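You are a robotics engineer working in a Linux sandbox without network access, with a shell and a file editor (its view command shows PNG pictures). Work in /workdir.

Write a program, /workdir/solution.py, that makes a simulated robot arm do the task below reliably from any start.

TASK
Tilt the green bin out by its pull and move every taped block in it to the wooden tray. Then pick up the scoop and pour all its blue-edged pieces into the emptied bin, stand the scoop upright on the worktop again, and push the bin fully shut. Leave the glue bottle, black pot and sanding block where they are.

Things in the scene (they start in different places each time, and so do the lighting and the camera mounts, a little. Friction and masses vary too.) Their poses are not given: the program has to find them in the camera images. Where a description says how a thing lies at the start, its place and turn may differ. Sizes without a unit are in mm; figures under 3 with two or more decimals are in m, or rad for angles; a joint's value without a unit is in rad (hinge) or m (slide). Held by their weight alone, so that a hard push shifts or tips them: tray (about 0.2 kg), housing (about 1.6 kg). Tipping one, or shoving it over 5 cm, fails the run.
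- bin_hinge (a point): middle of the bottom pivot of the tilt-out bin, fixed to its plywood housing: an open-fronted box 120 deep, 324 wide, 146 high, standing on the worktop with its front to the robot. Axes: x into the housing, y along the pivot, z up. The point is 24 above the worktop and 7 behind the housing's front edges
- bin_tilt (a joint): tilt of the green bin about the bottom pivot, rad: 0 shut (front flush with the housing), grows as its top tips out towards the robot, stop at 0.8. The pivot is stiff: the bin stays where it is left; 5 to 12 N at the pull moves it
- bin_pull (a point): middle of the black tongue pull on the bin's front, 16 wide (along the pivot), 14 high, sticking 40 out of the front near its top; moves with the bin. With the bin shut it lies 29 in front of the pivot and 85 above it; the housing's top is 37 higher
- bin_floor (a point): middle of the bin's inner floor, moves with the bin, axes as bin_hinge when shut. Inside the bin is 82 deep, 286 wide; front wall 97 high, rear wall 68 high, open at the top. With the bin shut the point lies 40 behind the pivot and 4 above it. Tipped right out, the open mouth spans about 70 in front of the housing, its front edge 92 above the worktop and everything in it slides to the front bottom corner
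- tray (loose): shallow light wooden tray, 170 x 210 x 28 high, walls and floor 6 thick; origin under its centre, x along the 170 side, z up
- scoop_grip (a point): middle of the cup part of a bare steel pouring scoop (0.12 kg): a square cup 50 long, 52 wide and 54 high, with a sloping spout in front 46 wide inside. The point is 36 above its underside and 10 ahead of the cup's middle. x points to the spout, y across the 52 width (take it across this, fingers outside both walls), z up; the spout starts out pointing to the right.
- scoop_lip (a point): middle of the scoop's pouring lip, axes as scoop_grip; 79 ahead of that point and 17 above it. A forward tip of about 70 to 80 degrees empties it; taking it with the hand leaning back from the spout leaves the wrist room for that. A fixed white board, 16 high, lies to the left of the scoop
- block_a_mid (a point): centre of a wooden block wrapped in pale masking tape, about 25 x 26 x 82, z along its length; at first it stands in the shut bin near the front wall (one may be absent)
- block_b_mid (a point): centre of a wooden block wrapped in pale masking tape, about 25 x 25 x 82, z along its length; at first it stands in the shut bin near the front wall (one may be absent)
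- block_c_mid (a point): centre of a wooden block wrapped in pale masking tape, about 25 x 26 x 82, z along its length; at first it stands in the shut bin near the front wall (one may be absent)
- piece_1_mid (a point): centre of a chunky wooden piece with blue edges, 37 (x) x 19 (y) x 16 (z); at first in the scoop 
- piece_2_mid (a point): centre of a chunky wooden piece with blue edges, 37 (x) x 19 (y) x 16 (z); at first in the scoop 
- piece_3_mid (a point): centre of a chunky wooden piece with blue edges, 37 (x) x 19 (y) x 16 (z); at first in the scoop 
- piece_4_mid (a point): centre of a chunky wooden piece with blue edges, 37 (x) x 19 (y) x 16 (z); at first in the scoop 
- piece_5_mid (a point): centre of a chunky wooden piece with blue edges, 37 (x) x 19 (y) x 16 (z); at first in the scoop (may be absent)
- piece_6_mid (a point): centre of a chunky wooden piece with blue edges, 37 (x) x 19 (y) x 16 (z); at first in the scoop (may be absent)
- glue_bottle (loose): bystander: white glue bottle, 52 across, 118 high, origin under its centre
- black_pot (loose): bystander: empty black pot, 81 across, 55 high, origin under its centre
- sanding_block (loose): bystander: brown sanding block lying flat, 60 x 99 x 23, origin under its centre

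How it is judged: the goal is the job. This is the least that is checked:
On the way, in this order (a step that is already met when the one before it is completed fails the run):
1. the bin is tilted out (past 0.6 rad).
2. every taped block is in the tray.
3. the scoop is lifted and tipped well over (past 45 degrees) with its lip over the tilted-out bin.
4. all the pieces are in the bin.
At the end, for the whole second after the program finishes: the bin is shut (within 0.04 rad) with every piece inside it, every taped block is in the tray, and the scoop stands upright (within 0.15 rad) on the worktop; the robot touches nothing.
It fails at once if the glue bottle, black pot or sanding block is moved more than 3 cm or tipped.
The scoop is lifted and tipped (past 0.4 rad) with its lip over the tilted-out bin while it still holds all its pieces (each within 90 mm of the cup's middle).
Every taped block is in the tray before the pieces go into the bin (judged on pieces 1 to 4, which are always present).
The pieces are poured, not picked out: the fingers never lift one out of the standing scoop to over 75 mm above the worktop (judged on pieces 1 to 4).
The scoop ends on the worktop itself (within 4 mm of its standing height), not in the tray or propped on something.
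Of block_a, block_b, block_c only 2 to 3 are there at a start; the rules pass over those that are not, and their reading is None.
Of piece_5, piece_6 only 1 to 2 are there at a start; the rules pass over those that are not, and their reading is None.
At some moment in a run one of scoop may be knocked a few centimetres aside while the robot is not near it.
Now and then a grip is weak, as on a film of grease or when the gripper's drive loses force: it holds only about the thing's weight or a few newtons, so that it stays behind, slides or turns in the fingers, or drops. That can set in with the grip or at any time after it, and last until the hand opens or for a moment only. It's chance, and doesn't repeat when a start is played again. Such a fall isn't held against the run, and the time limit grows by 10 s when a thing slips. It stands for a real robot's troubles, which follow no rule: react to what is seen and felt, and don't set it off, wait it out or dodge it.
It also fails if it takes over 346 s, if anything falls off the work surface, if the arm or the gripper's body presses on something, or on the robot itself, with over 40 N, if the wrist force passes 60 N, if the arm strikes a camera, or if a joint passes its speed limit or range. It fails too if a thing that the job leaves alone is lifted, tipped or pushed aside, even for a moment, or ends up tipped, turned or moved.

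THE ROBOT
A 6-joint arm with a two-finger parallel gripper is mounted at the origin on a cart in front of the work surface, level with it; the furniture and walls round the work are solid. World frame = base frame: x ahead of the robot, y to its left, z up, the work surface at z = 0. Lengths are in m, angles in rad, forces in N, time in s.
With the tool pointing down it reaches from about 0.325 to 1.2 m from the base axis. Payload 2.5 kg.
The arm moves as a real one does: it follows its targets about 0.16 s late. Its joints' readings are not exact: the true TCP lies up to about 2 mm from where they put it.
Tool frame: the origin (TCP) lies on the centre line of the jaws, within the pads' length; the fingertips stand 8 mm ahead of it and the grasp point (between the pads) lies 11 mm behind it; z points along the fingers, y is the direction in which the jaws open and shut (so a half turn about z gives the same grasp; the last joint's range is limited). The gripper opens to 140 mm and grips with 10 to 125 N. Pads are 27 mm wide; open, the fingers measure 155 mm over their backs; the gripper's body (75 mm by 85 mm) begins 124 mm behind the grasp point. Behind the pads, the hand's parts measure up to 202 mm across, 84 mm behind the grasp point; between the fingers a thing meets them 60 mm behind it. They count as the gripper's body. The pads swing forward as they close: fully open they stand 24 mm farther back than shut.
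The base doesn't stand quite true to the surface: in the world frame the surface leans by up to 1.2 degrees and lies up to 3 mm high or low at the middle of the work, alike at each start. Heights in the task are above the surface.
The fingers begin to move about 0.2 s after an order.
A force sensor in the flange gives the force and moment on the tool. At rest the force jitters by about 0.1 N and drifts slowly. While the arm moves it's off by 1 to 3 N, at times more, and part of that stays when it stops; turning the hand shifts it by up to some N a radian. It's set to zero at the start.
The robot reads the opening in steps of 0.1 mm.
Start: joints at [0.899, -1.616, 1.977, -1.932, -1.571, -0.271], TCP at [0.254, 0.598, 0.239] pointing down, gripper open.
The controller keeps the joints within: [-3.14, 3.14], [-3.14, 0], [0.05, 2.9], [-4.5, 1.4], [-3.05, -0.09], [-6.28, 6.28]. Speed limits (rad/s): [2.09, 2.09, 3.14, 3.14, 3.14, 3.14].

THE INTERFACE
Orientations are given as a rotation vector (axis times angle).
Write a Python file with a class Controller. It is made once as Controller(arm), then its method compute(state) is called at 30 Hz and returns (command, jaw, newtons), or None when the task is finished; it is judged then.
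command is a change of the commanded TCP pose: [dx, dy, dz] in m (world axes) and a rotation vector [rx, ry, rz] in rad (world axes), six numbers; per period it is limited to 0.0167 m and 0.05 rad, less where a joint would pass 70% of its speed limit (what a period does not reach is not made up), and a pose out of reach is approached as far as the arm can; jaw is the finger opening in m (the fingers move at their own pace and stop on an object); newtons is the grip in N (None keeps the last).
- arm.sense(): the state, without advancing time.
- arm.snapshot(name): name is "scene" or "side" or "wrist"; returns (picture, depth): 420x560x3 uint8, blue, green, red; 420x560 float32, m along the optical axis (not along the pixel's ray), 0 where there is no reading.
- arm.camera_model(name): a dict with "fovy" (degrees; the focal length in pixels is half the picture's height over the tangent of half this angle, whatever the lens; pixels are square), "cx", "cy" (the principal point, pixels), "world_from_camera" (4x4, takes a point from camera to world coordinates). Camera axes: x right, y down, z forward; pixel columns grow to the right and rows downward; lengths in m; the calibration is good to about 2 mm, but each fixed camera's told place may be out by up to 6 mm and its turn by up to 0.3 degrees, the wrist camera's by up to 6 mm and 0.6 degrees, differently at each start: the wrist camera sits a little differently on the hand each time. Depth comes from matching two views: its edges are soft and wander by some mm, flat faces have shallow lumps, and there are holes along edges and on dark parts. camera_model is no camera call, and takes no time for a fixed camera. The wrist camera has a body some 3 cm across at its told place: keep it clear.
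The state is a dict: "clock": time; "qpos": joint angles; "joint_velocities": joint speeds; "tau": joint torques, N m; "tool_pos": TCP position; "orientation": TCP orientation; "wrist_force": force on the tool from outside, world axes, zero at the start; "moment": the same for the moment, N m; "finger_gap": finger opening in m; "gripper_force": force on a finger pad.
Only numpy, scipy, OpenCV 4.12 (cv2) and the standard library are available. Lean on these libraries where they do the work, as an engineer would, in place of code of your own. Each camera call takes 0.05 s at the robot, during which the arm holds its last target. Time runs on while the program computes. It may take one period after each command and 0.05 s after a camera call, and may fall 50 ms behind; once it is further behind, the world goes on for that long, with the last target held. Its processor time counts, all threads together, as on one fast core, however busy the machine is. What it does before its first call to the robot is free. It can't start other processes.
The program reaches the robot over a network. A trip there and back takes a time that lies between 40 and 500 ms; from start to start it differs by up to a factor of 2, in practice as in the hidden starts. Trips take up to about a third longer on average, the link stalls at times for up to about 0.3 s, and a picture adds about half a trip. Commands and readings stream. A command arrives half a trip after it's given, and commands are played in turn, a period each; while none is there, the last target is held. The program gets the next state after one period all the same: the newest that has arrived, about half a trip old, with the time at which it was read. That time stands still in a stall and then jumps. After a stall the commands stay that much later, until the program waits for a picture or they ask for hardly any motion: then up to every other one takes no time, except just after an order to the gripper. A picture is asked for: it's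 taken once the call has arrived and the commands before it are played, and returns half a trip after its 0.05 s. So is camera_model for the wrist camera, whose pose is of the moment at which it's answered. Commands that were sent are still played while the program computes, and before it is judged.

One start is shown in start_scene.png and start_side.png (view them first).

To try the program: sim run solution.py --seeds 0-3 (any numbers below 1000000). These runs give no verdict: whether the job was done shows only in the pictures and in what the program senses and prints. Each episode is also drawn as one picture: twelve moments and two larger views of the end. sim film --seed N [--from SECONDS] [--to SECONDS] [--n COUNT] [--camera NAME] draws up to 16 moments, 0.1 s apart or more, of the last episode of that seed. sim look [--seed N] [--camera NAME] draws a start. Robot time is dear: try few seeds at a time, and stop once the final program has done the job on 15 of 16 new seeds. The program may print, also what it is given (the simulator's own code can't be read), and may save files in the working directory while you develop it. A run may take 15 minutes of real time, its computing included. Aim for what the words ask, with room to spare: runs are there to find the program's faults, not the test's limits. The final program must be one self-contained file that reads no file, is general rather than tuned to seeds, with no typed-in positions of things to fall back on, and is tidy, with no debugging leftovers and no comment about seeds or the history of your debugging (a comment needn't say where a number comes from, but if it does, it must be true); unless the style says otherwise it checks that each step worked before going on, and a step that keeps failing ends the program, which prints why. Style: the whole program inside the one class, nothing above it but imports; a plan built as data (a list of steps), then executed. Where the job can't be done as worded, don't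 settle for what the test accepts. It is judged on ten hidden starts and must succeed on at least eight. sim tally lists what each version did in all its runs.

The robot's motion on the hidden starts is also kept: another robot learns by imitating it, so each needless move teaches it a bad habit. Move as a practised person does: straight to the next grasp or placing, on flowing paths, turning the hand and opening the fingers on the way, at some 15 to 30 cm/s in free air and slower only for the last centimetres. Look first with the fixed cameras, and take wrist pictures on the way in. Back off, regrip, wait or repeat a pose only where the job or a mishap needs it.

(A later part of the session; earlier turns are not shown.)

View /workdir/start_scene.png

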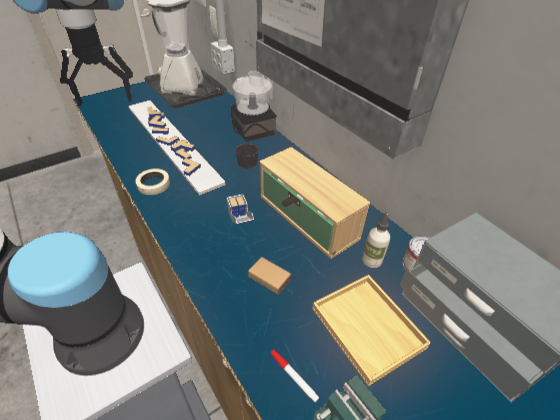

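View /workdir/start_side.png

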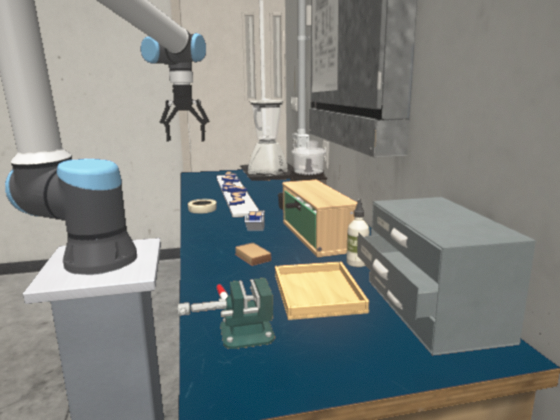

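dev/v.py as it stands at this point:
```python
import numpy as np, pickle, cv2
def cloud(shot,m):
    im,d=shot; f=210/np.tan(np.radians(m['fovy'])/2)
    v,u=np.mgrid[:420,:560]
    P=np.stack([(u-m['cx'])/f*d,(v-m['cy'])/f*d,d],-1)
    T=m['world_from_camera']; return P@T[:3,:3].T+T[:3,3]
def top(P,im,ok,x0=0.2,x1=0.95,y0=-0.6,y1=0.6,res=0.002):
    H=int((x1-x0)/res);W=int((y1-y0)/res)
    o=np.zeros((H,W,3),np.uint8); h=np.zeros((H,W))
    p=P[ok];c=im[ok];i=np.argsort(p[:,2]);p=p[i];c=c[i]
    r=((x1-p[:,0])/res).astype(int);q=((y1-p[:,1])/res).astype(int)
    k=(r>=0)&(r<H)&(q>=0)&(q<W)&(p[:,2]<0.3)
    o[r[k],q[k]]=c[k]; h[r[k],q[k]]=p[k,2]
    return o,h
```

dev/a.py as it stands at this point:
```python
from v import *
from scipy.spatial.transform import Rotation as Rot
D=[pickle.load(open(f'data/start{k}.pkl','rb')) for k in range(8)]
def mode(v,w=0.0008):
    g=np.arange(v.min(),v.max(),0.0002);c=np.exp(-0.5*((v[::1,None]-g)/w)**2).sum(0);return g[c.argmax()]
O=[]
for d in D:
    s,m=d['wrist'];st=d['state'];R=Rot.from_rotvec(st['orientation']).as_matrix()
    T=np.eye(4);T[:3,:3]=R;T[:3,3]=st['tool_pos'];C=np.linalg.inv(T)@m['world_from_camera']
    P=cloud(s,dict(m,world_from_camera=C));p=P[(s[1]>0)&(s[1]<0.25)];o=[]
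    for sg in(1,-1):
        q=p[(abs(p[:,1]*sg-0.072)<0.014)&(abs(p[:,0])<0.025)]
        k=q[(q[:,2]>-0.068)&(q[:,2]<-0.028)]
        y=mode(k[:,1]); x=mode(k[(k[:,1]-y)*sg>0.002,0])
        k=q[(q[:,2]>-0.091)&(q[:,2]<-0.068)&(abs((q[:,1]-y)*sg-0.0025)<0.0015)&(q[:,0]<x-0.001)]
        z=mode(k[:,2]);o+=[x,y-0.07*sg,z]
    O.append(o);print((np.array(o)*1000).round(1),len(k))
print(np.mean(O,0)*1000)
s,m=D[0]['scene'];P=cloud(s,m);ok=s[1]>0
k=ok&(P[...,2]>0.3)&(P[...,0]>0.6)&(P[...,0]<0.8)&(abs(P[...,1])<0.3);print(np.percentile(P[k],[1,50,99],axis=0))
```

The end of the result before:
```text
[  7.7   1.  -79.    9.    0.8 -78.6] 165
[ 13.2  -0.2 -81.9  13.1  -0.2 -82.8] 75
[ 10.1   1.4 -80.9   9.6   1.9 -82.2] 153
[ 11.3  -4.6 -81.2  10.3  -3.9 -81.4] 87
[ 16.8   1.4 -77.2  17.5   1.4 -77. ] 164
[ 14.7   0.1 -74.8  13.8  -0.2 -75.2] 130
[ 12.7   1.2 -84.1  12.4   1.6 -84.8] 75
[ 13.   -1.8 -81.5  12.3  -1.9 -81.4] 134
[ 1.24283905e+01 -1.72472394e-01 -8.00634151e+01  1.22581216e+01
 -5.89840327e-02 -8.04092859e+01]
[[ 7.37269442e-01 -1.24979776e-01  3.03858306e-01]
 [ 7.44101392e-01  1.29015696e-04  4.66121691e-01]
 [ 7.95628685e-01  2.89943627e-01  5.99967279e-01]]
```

```bash
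cd /workdir; cat > dev/base.py <<'E'
import cv2
import numpy as np
from scipy.spatial.transform import Rotation, Slerp
import pickle, os
class Base:
    DT=1/30
    def __init__(self, arm):
        self.arm=arm; self.script=self.execute(); self.jaw=0.14; self.grip=20; self.pos=None
        self.log=[]; self.shots=[]
    def compute(self,state):
        self.state=state
        if self.pos is None:
            self.pos=state['tool_pos'].copy(); self.rot=Rotation.from_rotvec(state['orientation'])
        r=next(self.script,None)
        self.log.append((dict(state),self.pos.copy(),self.rot.as_rotvec(),self.jaw))
        if r is None:
            k=len([f for f in os.listdir('data') if f.startswith(self.NAME)])
            pickle.dump(dict(log=self.log,shots=self.shots,extra=getattr(self,'extra',None)),open(f'data/{self.NAME}{k}.pkl','wb'))
        return r
    def tick(self,pos,rot):
        c=np.r_[pos-self.pos,(rot*self.rot.inv()).as_rotvec()]; self.pos,self.rot=pos,rot
        return c,self.jaw,self.grip
    def hold(self,t):
        for _ in range(round(t/self.DT)): yield self.tick(self.pos,self.rot)
    def move(self,*way):
        P=np.array([self.pos]+[w[0] for w in way]); R=Rotation.concatenate([self.rot]+[w[1] for w in way])
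        turn=(R[1:]*R[:-1].inv()).magnitude()
        dur=np.maximum(np.maximum(np.linalg.norm(np.diff(P,axis=0),axis=1)/[w[2] for w in way],turn/1.0),1e-3)
        T=np.r_[0,np.cumsum(dur)]; k=np.hanning(15);k/=k.sum()
        t=np.clip(np.arange(-12,np.ceil(T[-1]/self.DT)+14)*self.DT,0,T[-1])
        q=Slerp(T,R)(t).as_quat(); q[1:]*=np.cumprod(np.sign(np.sum(q[1:]*q[:-1],1)))[:,None]
        X=np.c_[np.array([np.interp(t,T,c) for c in P.T]).T,q]
        X=np.array([np.convolve(c,k,'valid') for c in X.T]).T
        for x in X: yield self.tick(x[:3],Rotation.from_quat(x[3:]))
    def look(self,name):
        im,d=self.arm.snapshot(name); st=self.arm.sense()
        if name=='wrist':
            m=dict(self.wm); T=np.eye(4);T[:3,:3]=self.rot.as_matrix();T[:3,3]=self.pos; m['world_from_camera']=T@self.mount
        else: m=self.arm.camera_model(name)
        self.shots.append((name,(im,d),m,dict(st),self.pos.copy(),self.rot.as_matrix()))
        f=210/np.tan(np.radians(m['fovy'])/2); v,u=np.mgrid[:420,:560]
        P=np.stack([(u-m['cx'])/f*d,(v-m['cy'])/f*d,d],-1);T=m['world_from_camera']
        return im,d,P@T[:3,:3].T+T[:3,3]
    def calibrate(self):
        def mode(v,w=0.0008):
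            g=np.arange(v.min(),v.max(),0.0002);return g[np.exp(-0.5*((v[:,None]-g)/w)**2).sum(0).argmax()]
        self.wm=self.arm.camera_model('wrist');T=np.eye(4);T[:3,:3]=self.rot.as_matrix();T[:3,3]=self.pos
        self.mount=np.linalg.inv(T)@self.wm['world_from_camera']
        im,d,P=self.look('wrist');p=(P[(d>0)&(d<0.25)]-self.pos)@T[:3,:3];o=[]
        for sg in(1,-1):
            q=p[(abs(p[:,1]*sg-0.072)<0.014)&(abs(p[:,0])<0.025)]
            k=q[(q[:,2]>-0.068)&(q[:,2]<-0.028)]
            y=mode(k[:,1]); x=mode(k[(k[:,1]-y)*sg>0.002,0])
            k=q[(q[:,2]>-0.091)&(q[:,2]<-0.068)&(abs((q[:,1]-y)*sg-0.0025)<0.0015)&(q[:,0]<x-0.001)]
            o.append([x-0.0133,y,mode(k[:,2])+0.081])
        self.mount[:3,3]-=np.mean(o,0); print('cal',np.mean(o,0).round(4))
    @staticmethod
    def plane(P,d):
        p=P[(d>0)&(abs(P[...,2])<0.025)&(P[...,0]>0.25)&(P[...,0]<0.8)][::5]; A=np.c_[p[:,:2],np.ones(len(p))];k=np.ones(len(p),bool)
        for tol in (0.012,0.006,0.004,0.003,0.003):
            c=np.linalg.lstsq(A[k],p[k,2],rcond=None)[0];k=abs(A@c-p[:,2])<tol
        return c
    @staticmethod
    def hand(yaw,lean):
        return Rotation.from_euler('ZYX',[yaw,-lean,np.pi])
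    def blobs(self,xy,res=0.004):
        ij=np.floor((xy-xy.min(0))/res).astype(int)+3;g=np.zeros(ij.max(0)+4,np.uint8);g[ij[:,0],ij[:,1]]=1
        g=cv2.morphologyEx(g,cv2.MORPH_CLOSE,np.ones((3,3)));n,l=cv2.connectedComponents(g);l=l[ij[:,0],ij[:,1]]
        return [np.flatnonzero(l==i) for i in range(1,n) if (l==i).sum()>20]
E
cat > dev/p1.py <<'E'
class Controller(Base):
    NAME='hov'
    def execute(s):
        s.calibrate()
        im,d,P=s.look('scene');c=s.plane(P,d);print(c)
        h=P[...,2]-P[...,:2]@c[:2]-c[2]
        p=P[(d>0)&(abs(h-0.146)<0.007)&(P[...,0]>0.3)&(P[...,0]<0.8)]
        best=[]
        for b in s.blobs(p[:,:2]):
            (x,y),(w,l),a=cv2.minAreaRect(p[b,:2].astype(np.float32))
            if w>l:w,l,a=l,w,a+90
            best.append((abs(w-.12)+abs(l-.324),x,y,np.radians((a+90)%180-90)))
        e,x,y,yaw=min(best);print(e,x,y,yaw)
        ex=np.array([np.cos(yaw),np.sin(yaw),0]);front=np.array([x,y,0])-0.06*ex
        hs=cv2.cvtColor(im,cv2.COLOR_BGR2HSV)
        p=P[(d>0)&(h>0.03)&(h<0.07)&(P[...,0]>0.35)&(P[...,0]<front[0]-0.05)&(P[...,1]>0.05)&(P[...,1]<0.34)];sc=np.median(p,0);print(sc)
        s.jaw=0.05
        yield from s.move((front-0.06*ex+[0,0,0.21],s.hand(yaw,0.05),0.25));yield from s.hold(0.2)
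        s.look('wrist');yield from s.hold(0.5);s.look('wrist')
        s.jaw=0.09
        yield from s.move((sc+[0,0.05,0.09],s.hand(-np.pi/2,0.55),0.25));yield from s.hold(0.3)
        s.look('wrist')
        s.jaw=0
        t=np.array([0.40,0.08,0]);R=s.hand(0,0)
        yield from s.move((t+[0,0,0.12],R,0.25));yield from s.hold(0.4)
        im,d,P=s.look('wrist');c=s.plane(P,d);z=c@[t[0],t[1],1];print('wrist plane',c,z)
        yield from s.move((t+[0,0,z+0.014],R,0.15));yield from s.hold(0.6)
        f0=s.state['wrist_force'][2]
        for i in range(200):
            yield s.tick(s.pos-[0,0,0.0001],R)
            f=s.state['wrist_force'][2]-f0
            if f>0.7: print(round(s.state['tool_pos'][2]-z,4),round(s.pos[2]-z,4),round(f,1))
            if f>5:break
        for i in range(3):
            yield from s.hold(0.2);print(round(s.state['tool_pos'][2]-z,4),round(s.pos[2]-z,4),s.state['wrist_force'][2]-f0)
E
cat dev/base.py dev/p1.py > dev/run.py; sim run dev/run.py --seeds 0-3
```

```text
seed 0: stopped at 15.22 s: the force at the wrist passed 60 N (15.22 s)
  peaks (forces smoothed over 0.04 s; joint_speed as a share of its limit): {'wrist_N': 61.2, 'joint_speed': 0.51}
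  printed:
    cal [-0.0036  0.0016 -0.0007]
    [-0.00825789  0.02379698  0.00729219]
    0.011046363174915308 0.6181036233901978 0.03795064985752106 -0.11491726524968218
    [0.46421267 0.27093178 0.05031481]
    wrist plane [-0.00648086  0.02819704  0.00065914] 0.00032256127526331276
    0.0102 0.009 0.7
    0.0073 0.0062 1.4
    0.0073 0.0061 5.6
seed 1: stopped at 12.82 s: the force at the wrist passed 60 N (12.82 s)
  peaks (forces smoothed over 0.04 s; joint_speed as a share of its limit): {'wrist_N': 64.27, 'joint_speed': 0.47}
  printed:
    cal [-0.0025 -0.0042 -0.0006]
    [-0.0041715   0.02254821 -0.00496752]
    0.010605445265769953 0.6875475645065308 0.04437921941280365 0.11582471242399146
    [0.42654685 0.15214812 0.04147915]
    wrist plane [-0.00713832  0.02218054  0.00232791] 0.001247023420516283
seed 2: stopped at 14.36 s: the force at the wrist passed 60 N (14.36 s)
  peaks (forces smoothed over 0.04 s; joint_speed as a share of its limit): {'wrist_N': 60.44, 'joint_speed': 0.49}
  printed:
    cal [-0.0049  0.0009  0.0024]
    [-0.00356519  0.0240624  -0.00455301]
    0.004467887938022608 0.6498751640319824 0.08584445714950562 -0.10580166431250446
    [0.45076803 0.2357288  0.03884708]
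    wrist plane [-0.0041401   0.01554932  0.00025138] -0.00016071694964328982
    0.0078 0.0068 3.0
    0.0077 0.0067 8.7
    0.0075 0.0067 46.477448687289595
seed 3: stopped at 15.75 s: the force at the wrist passed 60 N (15.75 s)
  peaks (forces smoothed over 0.04 s; joint_speed as a share of its limit): {'wrist_N': 60.03, 'joint_speed': 0.55}
  printed:
    cal [-0.0002 -0.     -0.0014]
    [-0.00225789  0.0165885  -0.00317859]
    0.00711406403779985 0.6658828258514404 -0.044879525899887085 0.003836034138981273
    [0.41872436 0.24914544 0.03724284]
    wrist plane [-0.00719176  0.02472318  0.00118227] 0.00028342196680350093
    0.0073 0.0062 3.6
    0.0073 0.0061 9.0
seed 0 drawn, picture: /workdir/pics/film_12_0.png
seed 1 drawn, picture: /workdir/pics/film_12_1.png
seed 2 drawn, picture: /workdir/pics/film_12_2.png
seed 3 drawn, picture: /workdir/pics/film_12_3.png
4 run
```

```bash
cd /workdir; python3 - <<'E'
s=open('dev/p1.py').read()
s=s[:s.index("        s.jaw=0\n")]
open('dev/p1.py','w').write(s)
s=open('dev/base.py').read()
s=s.replace("k=len([f for f in os.listdir('data') if f.startswith(self.NAME)])","k=int(self.arm.camera_model('scene')['world_from_camera'][0,3]*1e5)")
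open('dev/base.py','w').write(s)
E
cat dev/base.py dev/p1.py > dev/run.py; sim run dev/run.py --seeds 0-3; ls data
cat > dev/a.py <<'E'
from v import *
import glob
D=[pickle.load(open(f,'rb')) for f in sorted(glob.glob('data/hov*'))]
def zi(s):
    P=cloud(s[1],s[2]);z=cv2.applyColorMap(np.clip((P[...,2]+0.01)/(0.17 if s[4][2]>0.2 else 0.08)*255,0,255).astype(np.uint8),cv2.COLORMAP_TURBO);z[s[1][1]==0]=0;return z
cv2.imwrite('pics/a.png',np.vstack([np.hstack([d['shots'][2][1][0],zi(d['shots'][2]),d['shots'][4][1][0],zi(d['shots'][4])]) for d in D]))
for d in D:
    for s in d['shots']: print(s[0],s[3]['clock'],(s[3]['tool_pos']-s[4]).round(4),s[3]['finger_gap'])
for l in D[0]['log'][:140:3]: print(round(l[0]['clock'],2),l[0]['tool_pos'].round(4),l[1].round(4),l[0]['finger_gap'],l[3],l[0]['wrist_force'].round(1))
E
python3 dev/a.py
```

View /workdir/pics/a.png

```text
seed 0: ran (9.11 s)
  peaks (forces smoothed over 0.04 s; joint_speed as a share of its limit): {'wrist_N': 1.44, 'joint_speed': 0.51}
  printed:
    cal [-0.0036  0.0016 -0.0007]
    [-0.00825789  0.02379698  0.00729219]
    0.011046363174915308 0.6181036233901978 0.03795064985752106 -0.11491726524968218
    [0.46421267 0.27093178 0.05031481]
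seed 1: ran (9.99 s)
  peaks (forces smoothed over 0.04 s; joint_speed as a share of its limit): {'wrist_N': 1.39, 'joint_speed': 0.47}
  printed:
    cal [-0.0025 -0.0042 -0.0006]
    [-0.0041715   0.02254821 -0.00496752]
    0.010605445265769953 0.6875475645065308 0.04437921941280365 0.11582471242399146
    [0.42654685 0.15214812 0.04147915]
seed 2: ran (8.52 s)
  peaks (forces smoothed over 0.04 s; joint_speed as a share of its limit): {'wrist_N': 1.38, 'joint_speed': 0.47}
  printed:
    cal [-0.0049  0.0009  0.0024]
    [-0.00356519  0.0240624  -0.00455301]
    0.004467887938022608 0.6498751640319824 0.08584445714950562 -0.10580166431250446
    [0.45076803 0.2357288  0.03884708]
seed 3: ran (9.67 s)
  peaks (forces smoothed over 0.04 s; joint_speed as a share of its limit): {'wrist_N': 1.91, 'joint_speed': 0.55}
  printed:
    cal [-0.0002 -0.     -0.0014]
    [-0.00225789  0.0165885  -0.00317859]
    0.00711406403779985 0.6658828258514404 -0.044879525899887085 0.003836034138981273
    [0.41872436 0.24914544 0.03724284]
seed 0 drawn, picture: /workdir/pics/film_16_0.png
seed 1 drawn, picture: /workdir/pics/film_16_1.png
seed 2 drawn, picture: /workdir/pics/film_16_2.png
seed 3 drawn, picture: /workdir/pics/film_16_3.png
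4 run
hov10208.pkl
hov11332.pkl
hov9251.pkl
hov9714.pkl
start0.pkl
start1.pkl
start2.pkl
start3.pkl
start4.pkl
start5.pkl
start6.pkl
start7.pkl
wrist 0.475 [ 0. -0.  0.] 0.14
scene 0.8333 [ 0. -0.  0.] 0.14
wrist 4.6417 [-0.  0. -0.] 0.05
wrist 5.5167 [ 0. -0. -0.] 0.05
wrist 8.275 [ 0. -0.  0.] 0.09
wrist 0.575 [ 0. -0. -0.] 0.14
scene 1.0083 [ 0. -0.  0.] 0.14
wrist 4.7 [-0.  0.  0.] 0.05
wrist 5.6417 [-0.  0.  0.] 0.05
wrist 8.5583 [ 0. -0.  0.] 0.09
wrist 0.3667 [0. 0. 0.] 0.14
scene 0.6583 [0. 0. 0.] 0.14
wrist 3.8417 [-0.      0.0001  0.    ] 0.05
wrist 4.6333 [ 0. -0.  0.] 0.05
wrist 7.1417 [0. 0. 0.] 0.09
wrist 0.475 [0. 0. 0.] 0.14
scene 0.85 [0. 0. 0.] 0.14
wrist 4.2167 [-0.      0.0001  0.    ] 0.05
wrist 5.0833 [0. 0. 0.] 0.05
wrist 7.7 [0. 0. 0.] 0.09
0.0 [0.2536 0.5985 0.2392] [0.2536 0.5985 0.2392] 0.14 0.05 [0. 0. 0.]
0.93 [0.2536 0.5985 0.2392] [0.2546 0.5962 0.2391] 0.14 0.05 [-0.   0.   0.1]
1.03 [0.2536 0.5985 0.2392] [0.2591 0.5864 0.2387] 0.14 0.05 [ 0.1 -0.  -0.2]
1.12 [0.2536 0.5985 0.2392] [0.2675 0.5679 0.2378] 0.14 0.05 [ 0.2  0.1 -0.1]
1.23 [0.2539 0.5979 0.2392] [0.2777 0.5454 0.2368] 0.14 0.05 [-0.4  0.6 -0.1]
1.33 [0.2556 0.5942 0.239 ] [0.288  0.5227 0.2358] 0.11975000000000001 0.05 [-0.7  1.1 -0.4]
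1.43 [0.2603 0.584  0.2385] [0.2983 0.5    0.2347] 0.09475 0.05 [-0.3  1.6  0.2]
1.52 [0.2675 0.5685 0.2379] [0.3087 0.4772 0.2337] 0.07187500000000001 0.05 [-1.  -0.1 -0.7]
1.63 [0.2779 0.5458 0.237 ] [0.319  0.4545 0.2327] 0.05025 0.05 [-0.6 -0.2  0.1]
1.73 [0.2872 0.5254 0.2361] [0.3293 0.4317 0.2316] 0.05 0.05 [ 1.2 -0.6  0.8]
1.83 [0.2984 0.5009 0.235 ] [0.3396 0.409  0.2306] 0.05 0.05 [-0.  -1.4 -0. ]
1.93 [0.3087 0.4782 0.2339] [0.35   0.3862 0.2296] 0.05 0.05 [ 0.3 -1.3 -0.4]
2.03 [0.319  0.4555 0.2329] [0.3603 0.3635 0.2285] 0.05 0.05 [-0.9  0.   0.1]
2.13 [0.3293 0.4328 0.2318] [0.3706 0.3407 0.2275] 0.05 0.05 [-0.3 -0.9  0.2]
2.23 [0.3396 0.41   0.2308] [0.3809 0.318  0.2265] 0.05 0.05 [ 0.4 -0.8  0.3]
2.33 [0.35   0.3873 0.2297] [0.3913 0.2953 0.2255] 0.05 0.05 [ 0.8  0.3 -0.3]
2.42 [0.3595 0.3664 0.2288] [0.4016 0.2725 0.2244] 0.05 0.05 [ 0.5 -1.3  0.6]
2.52 [0.3698 0.3437 0.2277] [0.4119 0.2498 0.2234] 0.05 0.05 [-0.5 -0.9  0. ]
2.63 [0.3809 0.3191 0.2266] [0.4222 0.227  0.2224] 0.05 0.05 [ 1.6 -0.7 -1.4]
2.73 [0.3913 0.2964 0.2256] [0.4326 0.2043 0.2213] 0.05 0.05 [ 1.2 -0.4  0.2]
2.83 [0.4016 0.2737 0.2245] [0.4429 0.1815 0.2203] 0.05 0.05 [ 0.7 -0.7  0.3]
2.93 [0.4119 0.251  0.2235] [0.4532 0.1588 0.2193] 0.05 0.05 [ 0.2 -1.  -0.6]
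3.03 [0.4222 0.2282 0.2224] [0.4635 0.136  0.2182] 0.05 0.05 [ 0.  -1.5 -0.7]
3.12 [0.4317 0.2074 0.2215] [0.4739 0.1133 0.2172] 0.05 0.05 [-1.  -0.5 -0.8]
3.23 [0.4429 0.1828 0.2204] [0.4842 0.0905 0.2162] 0.05 0.05 [ 0.4 -1.8 -0.3]
3.33 [0.4532 0.1601 0.2193] [0.4945 0.0678 0.2151] 0.05 0.05 [ 1.2 -2.4 -0.4]
3.42 [0.4627 0.1392 0.2184] [0.5048 0.0451 0.2141] 0.05 0.05 [-0.4 -1.   0. ]
3.53 [0.4738 0.1146 0.2173] [0.5152 0.0223 0.2131] 0.05 0.05 [ 0.  -1.  -0.3]
3.62 [0.4833 0.0938 0.2164] [ 5.255e-01 -4.000e-04  2.120e-01] 0.05 0.05 [ 0.6 -2.3 -0.5]
3.73 [0.4936 0.0711 0.2153] [ 0.5353 -0.0221  0.2111] 0.05 0.05 [ 1.  -1.1  0.4]
3.83 [0.5048 0.0464 0.2142] [ 0.5425 -0.0378  0.2103] 0.05 0.05 [ 0.9 -1.2 -0.4]
3.92 [0.5142 0.0256 0.2133] [ 0.5455 -0.0444  0.21  ] 0.05 0.05 [ 1.2 -1.4  0.7]
4.03 [0.5253 0.0011 0.2122] [ 0.5459 -0.0453  0.21  ] 0.05 0.05 [ 0.8 -3.1 -0.1]
4.13 [ 0.5346 -0.0195  0.2113] [ 0.5459 -0.0453  0.21  ] 0.05 0.05 [ 1.3 -3.1 -0.7]
4.22 [ 0.5407 -0.0334  0.2106] [ 0.5459 -0.0453  0.21  ] 0.05 0.05 [ 1.5 -3.4 -0.3]
4.71 [ 0.5459 -0.0453  0.21  ] [ 0.5459 -0.0453  0.21  ] 0.05 0.05 [ 0.2 -1.9 -0.3]
4.81 [ 0.5459 -0.0454  0.21  ] [ 0.5459 -0.0453  0.21  ] 0.05 0.05 [ 0.3 -2.1  0.1]
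4.91 [ 0.5459 -0.0454  0.21  ] [ 0.5459 -0.0453  0.21  ] 0.05 0.05 [-0.1 -2.  -0.1]
5.01 [ 0.5459 -0.0454  0.21  ] [ 0.5459 -0.0453  0.21  ] 0.05 0.05 [-0.  -2.2 -0. ]
5.11 [ 0.5459 -0.0454  0.21  ] [ 0.5459 -0.0453  0.21  ] 0.05 0.05 [-0.1 -2.3  0.1]
5.58 [ 0.5459 -0.0454  0.21  ] [ 0.5455 -0.0444  0.2098] 0.05 0.09 [ 0.1 -2.  -0.1]
5.68 [ 0.5459 -0.0453  0.21  ] [ 0.5432 -0.0381  0.2083] 0.05 0.09 [ 0.1 -2.1 -0.1]
5.78 [ 0.5459 -0.0453  0.21  ] [ 0.5378 -0.0234  0.2047] 0.05 0.09 [ 0.2 -2.1 -0.1]
5.88 [ 0.5459 -0.0452  0.21  ] [ 0.5303 -0.0032  0.1999] 0.05 0.09 [ 0.2 -2.1 -0.3]
5.98 [ 0.5451 -0.043   0.2094] [0.5226 0.0178 0.1948] 0.062 0.09 [ 0.8 -3.4  0.6]
6.08 [ 0.5423 -0.0352  0.2076] [0.5148 0.0389 0.1898] 0.08687500000000001 0.09 [ 1.1 -4.8 -0.4]
6.18 [ 0.5371 -0.0206  0.2041] [0.507  0.06   0.1847] 0.09 0.09 [ 1.5 -5.   0.3]
```

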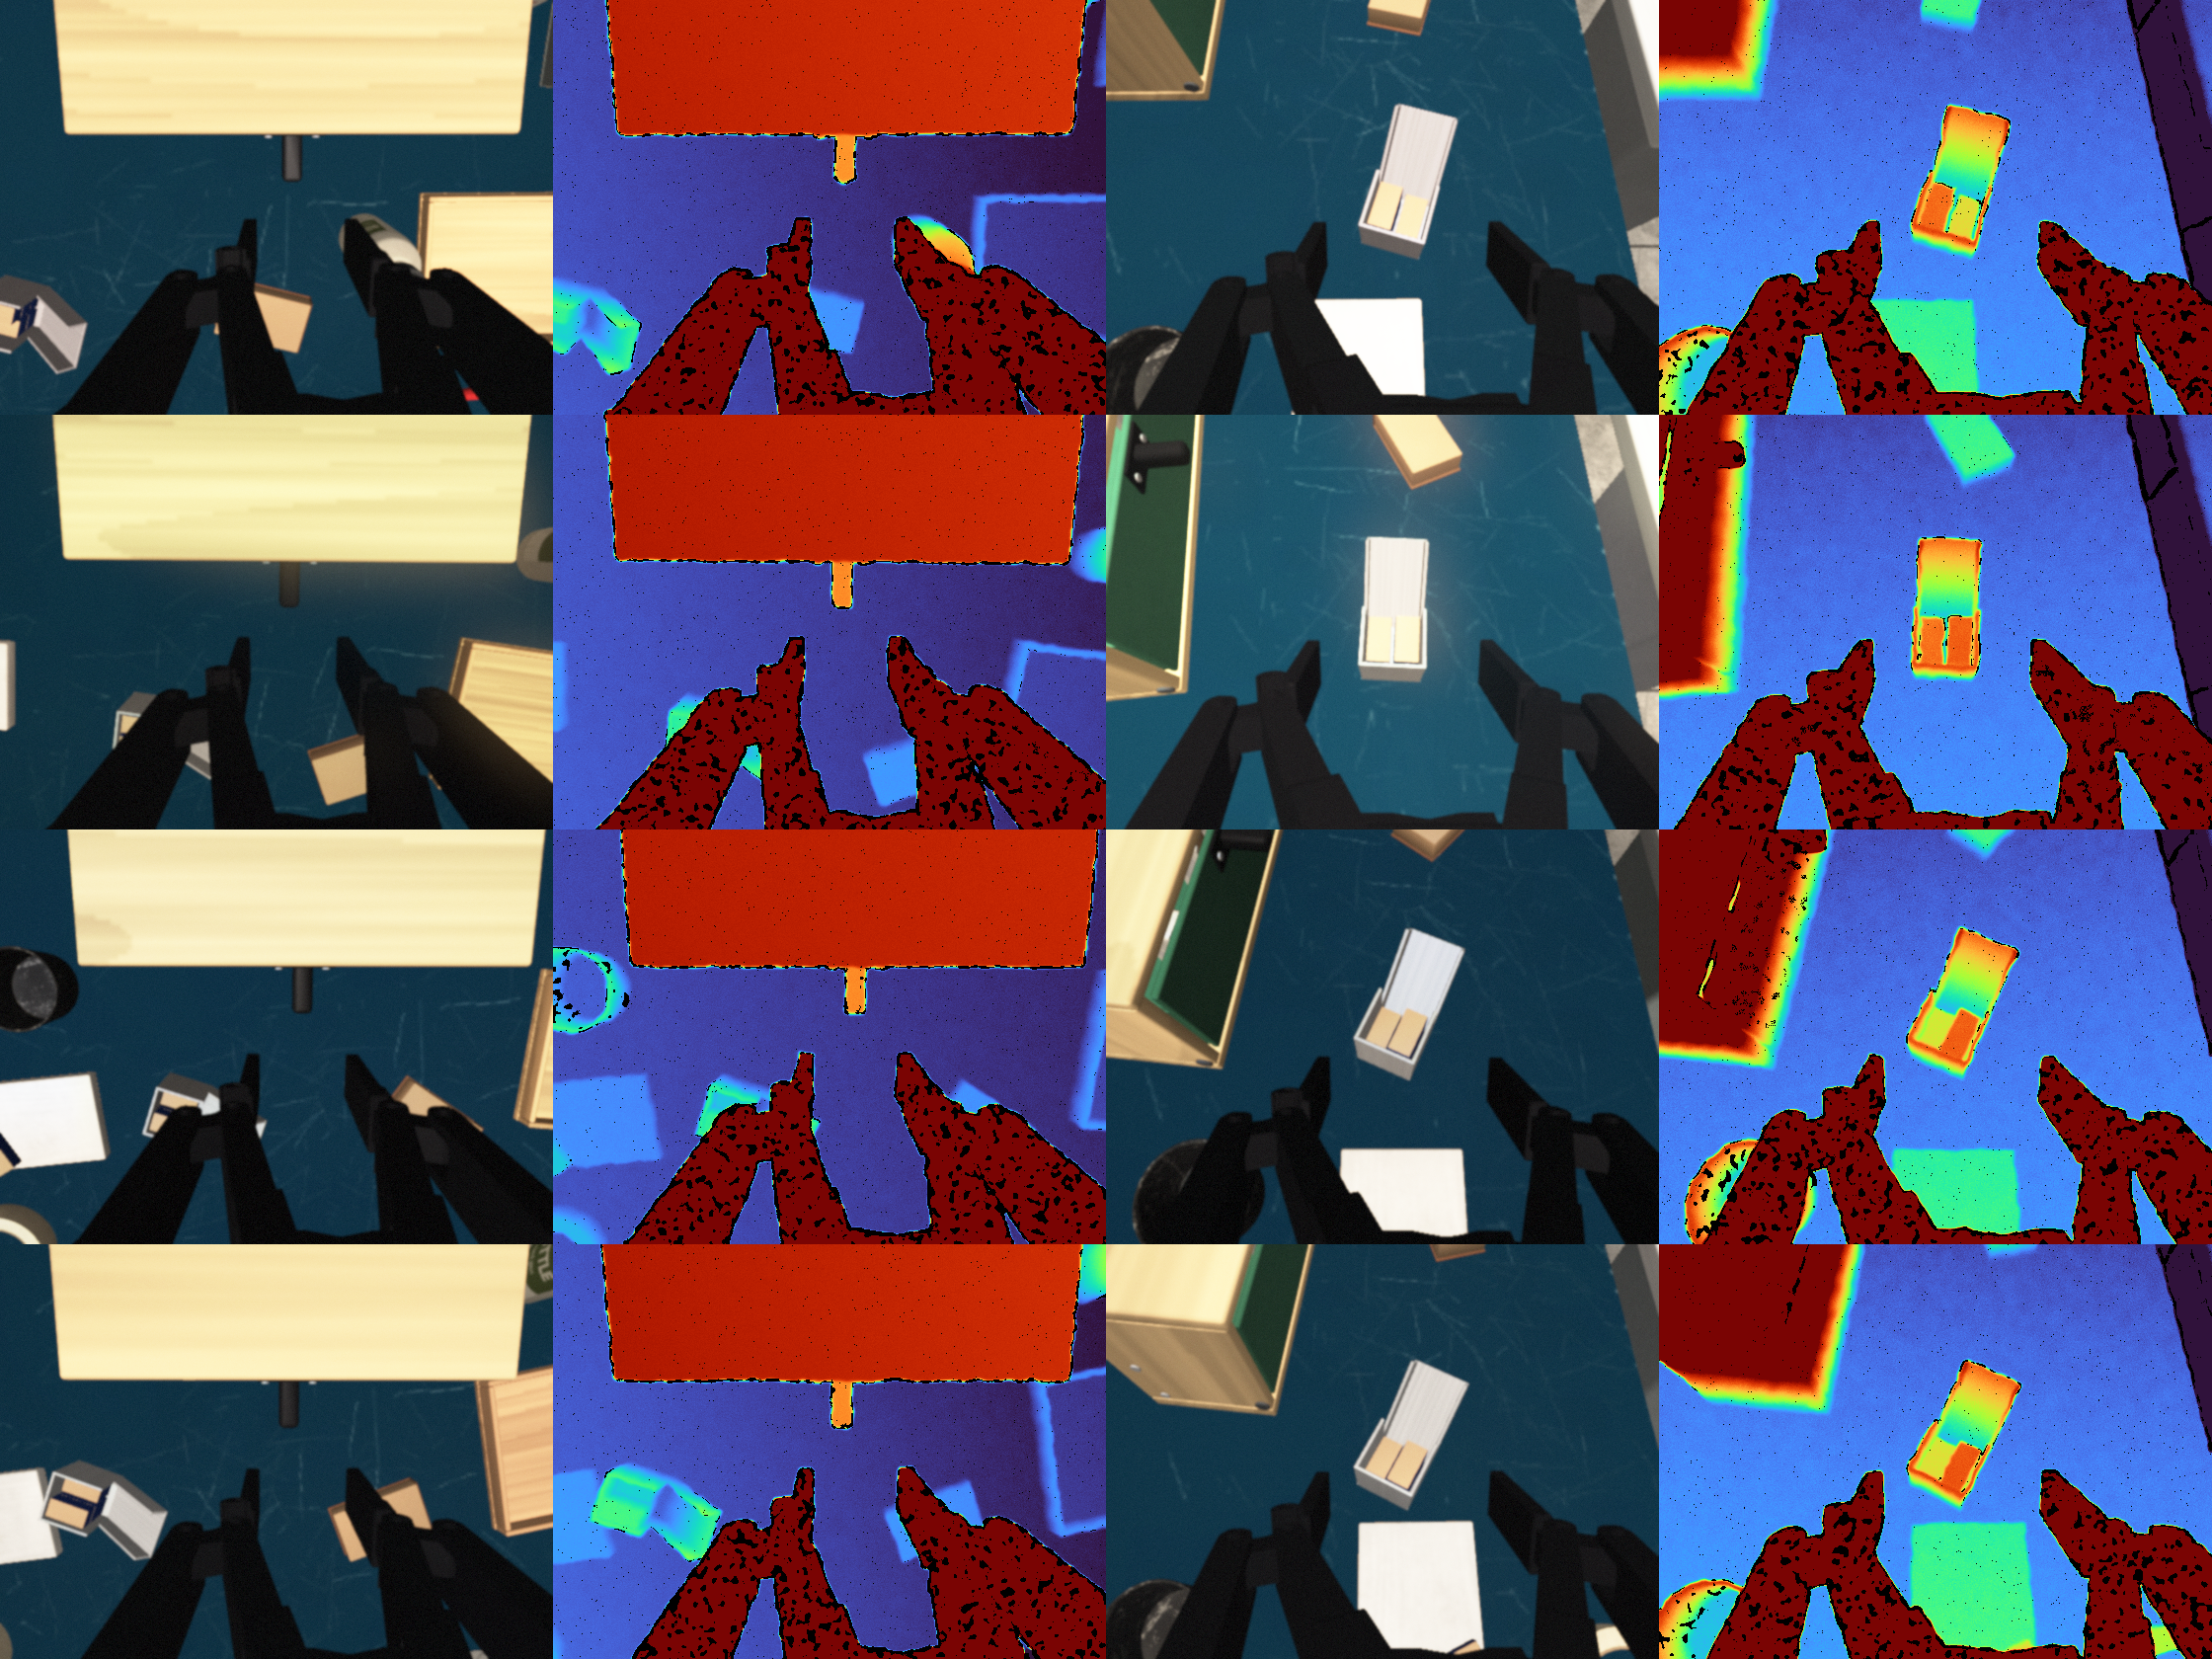

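```bash
cd /workdir; cat > dev/a.py <<'E'
from v import *
from base import Base
import glob
from scipy.spatial.transform import Rotation as Rot
from scipy.optimize import least_squares
D=[pickle.load(open(f,'rb')) for f in sorted(glob.glob('data/hov*'))]
def lev(s):
    P=cloud(s[1],s[2]);c=Base.plane(P,s[1][1]);n=np.r_[-c[:2],1];R=Rot.align_vectors([[0,0,1]],[n])[0].as_matrix()
    o=np.array([0.5,0,c@[0.5,0,1]]);P=(P-o)@R.T+[0.5,0,0];C=R@(s[2]['world_from_camera'][:3,3]-o)+[0.5,0,0]
    rays=(cloud((0,np.ones((420,560))),s[2])-s[2]['world_from_camera'][:3,3])@R.T
    return P,C,rays
def fit(xy,half,p0):
    def r(p):
        c,s=np.cos(p[2]),np.sin(p[2]);q=abs((xy-p[:2])@np.array([[c,-s],[s,c]]))-half-p[3]
        return q.max(1)
    o=least_squares(r,p0,loss='cauchy',f_scale=0.001,x_scale=[1,1,8,1]);return o.x,np.median(abs(o.fun))
T=[]
for d in D:
    for s in d['shots'][2:4]:
        P,C,rays=lev(s);im,dep=s[1]
        top=(dep>0)&(abs(P[...,2]-0.146)<0.005);z=np.median(P[top][:,2])
        for nm,m in(('dep',top),('col',(im[...,2]>0.5*np.median(im[top][:,2]))&(cv2.dilate(top.astype(np.uint8),np.ones((11,11)))>0))):
            cs,_=cv2.findContours(cv2.morphologyEx(m.astype(np.uint8),cv2.MORPH_OPEN,np.ones((3,3))),cv2.RETR_EXTERNAL,cv2.CHAIN_APPROX_NONE);c=max(cs,key=cv2.contourArea)[:,0];c=c[c[:,1]>2]
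            r=rays[c[:,1],c[:,0]];xy=(C+r*((z-C[2])/r[:,2:]))[:,:2]
            yaw=np.arctan2(s[5][1,0],s[5][0,0])
            p,e=fit(xy,[0.06,0.162],np.r_[s[4][:2]+0.12*s[5][:2,0],yaw,0]);print(nm,p.round(4),round(e,4),round(z,4))
        c_,s_=np.cos(p[2]),np.sin(p[2]);q=np.dstack([(P[...,:2]-p[:2])@np.array([[c_,-s_],[s_,c_]]),P[...,2]])
        k=q[(dep>0)&(abs(q[...,1])<0.02)&(q[...,0]<-0.065)&(q[...,0]>-0.11)&(abs(q[...,2]-0.114)<0.006)];print('  pull',np.percentile(k,[1,50,99],axis=0).round(4).tolist())
    s=d['shots'][4];P,C,rays=lev(s);im,dep=s[1]
    ok=(dep>0.23)&(P[...,2]>0.008)&(P[...,2]<0.07);ok[:,:230]=0;ok[:,380:]=0;ok[:90]=0;ok[275:]=0
    p=P[ok];col=im[ok];(x,y),(w,l),a=cv2.minAreaRect(p[p[:,2]>0.035,:2].astype(np.float32))
    if w<l:w,l,a=l,w,a+90
    a=np.radians(a);a=a if np.sin(a)<0 else a+np.pi
    print('scoop',w,l);q=np.c_[(p[:,:2]-[x,y])@np.array([[np.cos(a),-np.sin(a)],[np.sin(a),np.cos(a)]]),p[:,2]]
    o=np.zeros((700,700,3),np.uint8)
    for k in range(-70,71,10):cv2.line(o,(350+k*5,0),(350+k*5,700),(0,60,0));cv2.line(o,(0,350+k*5),(700,350+k*5),(0,60,0))
    for qq,cc in zip(q,col):
        cv2.circle(o,(int(350+qq[0]*5000),int(200-qq[1]*5000)),1,cv2.applyColorMap(np.uint8([[qq[2]/0.06*255 if qq[2]<0.06 else 255]]),cv2.COLORMAP_TURBO)[0,0].tolist(),-1);cv2.circle(o,(int(350+qq[0]*5000),int(700-qq[2]*5000)),1,cc.tolist(),-1)
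    T.append(o)
cv2.imwrite('pics/a.png',np.vstack([np.hstack(T[:2]),np.hstack(T[2:])]))
E
python3 dev/a.py
```

View /workdir/pics/a.png

```text
dep [ 0.6642 -0.0406  0.0056 -0.0034] 0.0003 0.1461
col [ 0.6646 -0.0408  0.0034 -0.0016] 0.0 0.1461
  pull [[-0.0947, -0.0067, 0.1091], [-0.0797, 0.0004, 0.1158], [-0.0651, 0.0066, 0.1177]]
dep [ 0.664  -0.04    0.008  -0.0033] 0.0004 0.146
col [ 0.6643 -0.0402  0.0064 -0.0016] 0.0001 0.146
  pull [[-0.0948, -0.0067, 0.1086], [-0.0795, 0.0001, 0.1157], [-0.0656, 0.0063, 0.1176]]
scoop 0.12542662024497986 0.0585908368229866
dep [ 0.6789  0.0446  0.1065 -0.0041] 0.0003 0.1454
col [ 0.6794  0.0444  0.1059 -0.0023] 0.0002 0.1454
  pull [[-0.094, -0.0064, 0.1086], [-0.0792, 0.0007, 0.1152], [-0.0656, 0.007, 0.1171]]
dep [ 0.6788  0.045   0.1081 -0.0042] 0.0003 0.1454
col [ 0.6792  0.0448  0.1059 -0.0023] 0.0002 0.1454
  pull [[-0.0939, -0.0063, 0.1093], [-0.0788, 0.0005, 0.1153], [-0.0655, 0.0067, 0.1174]]
scoop 0.13615994155406952 0.097921222448349
dep [ 0.6509  0.0813 -0.1078 -0.0029] 0.0003 0.1465
col [ 0.6513  0.0813 -0.1088 -0.0012] 0.0002 0.1465
  pull [[-0.0955, -0.0068, 0.1092], [-0.0799, 0.0002, 0.1161], [-0.0652, 0.0062, 0.118]]
dep [ 0.6508  0.0818 -0.1064 -0.003 ] 0.0004 0.1464
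col [ 0.6512  0.0818 -0.1063 -0.0012] 0.0 0.1464
  pull [[-0.0951, -0.0073, 0.1089], [-0.0806, 0.0004, 0.116], [-0.0657, 0.0071, 0.118]]
scoop 0.12662409245967865 0.058475930243730545
dep [ 0.619   0.0466 -0.1157 -0.0036] 0.0005 0.146
col [ 0.6196  0.0464 -0.118  -0.0016] 0.0002 0.146
  pull [[-0.0932, -0.007, 0.1091], [-0.0797, 0.0003, 0.1157], [-0.0651, 0.007, 0.1175]]
dep [ 0.6188  0.0472 -0.118  -0.0035] 0.0003 0.146
col [ 0.6195  0.047  -0.1171 -0.0016] 0.0002 0.146
  pull [[-0.0959, -0.0069, 0.1084], [-0.0812, 0.0005, 0.1157], [-0.065, 0.0065, 0.1176]]
scoop 0.1249672994017601 0.05617440119385719
```

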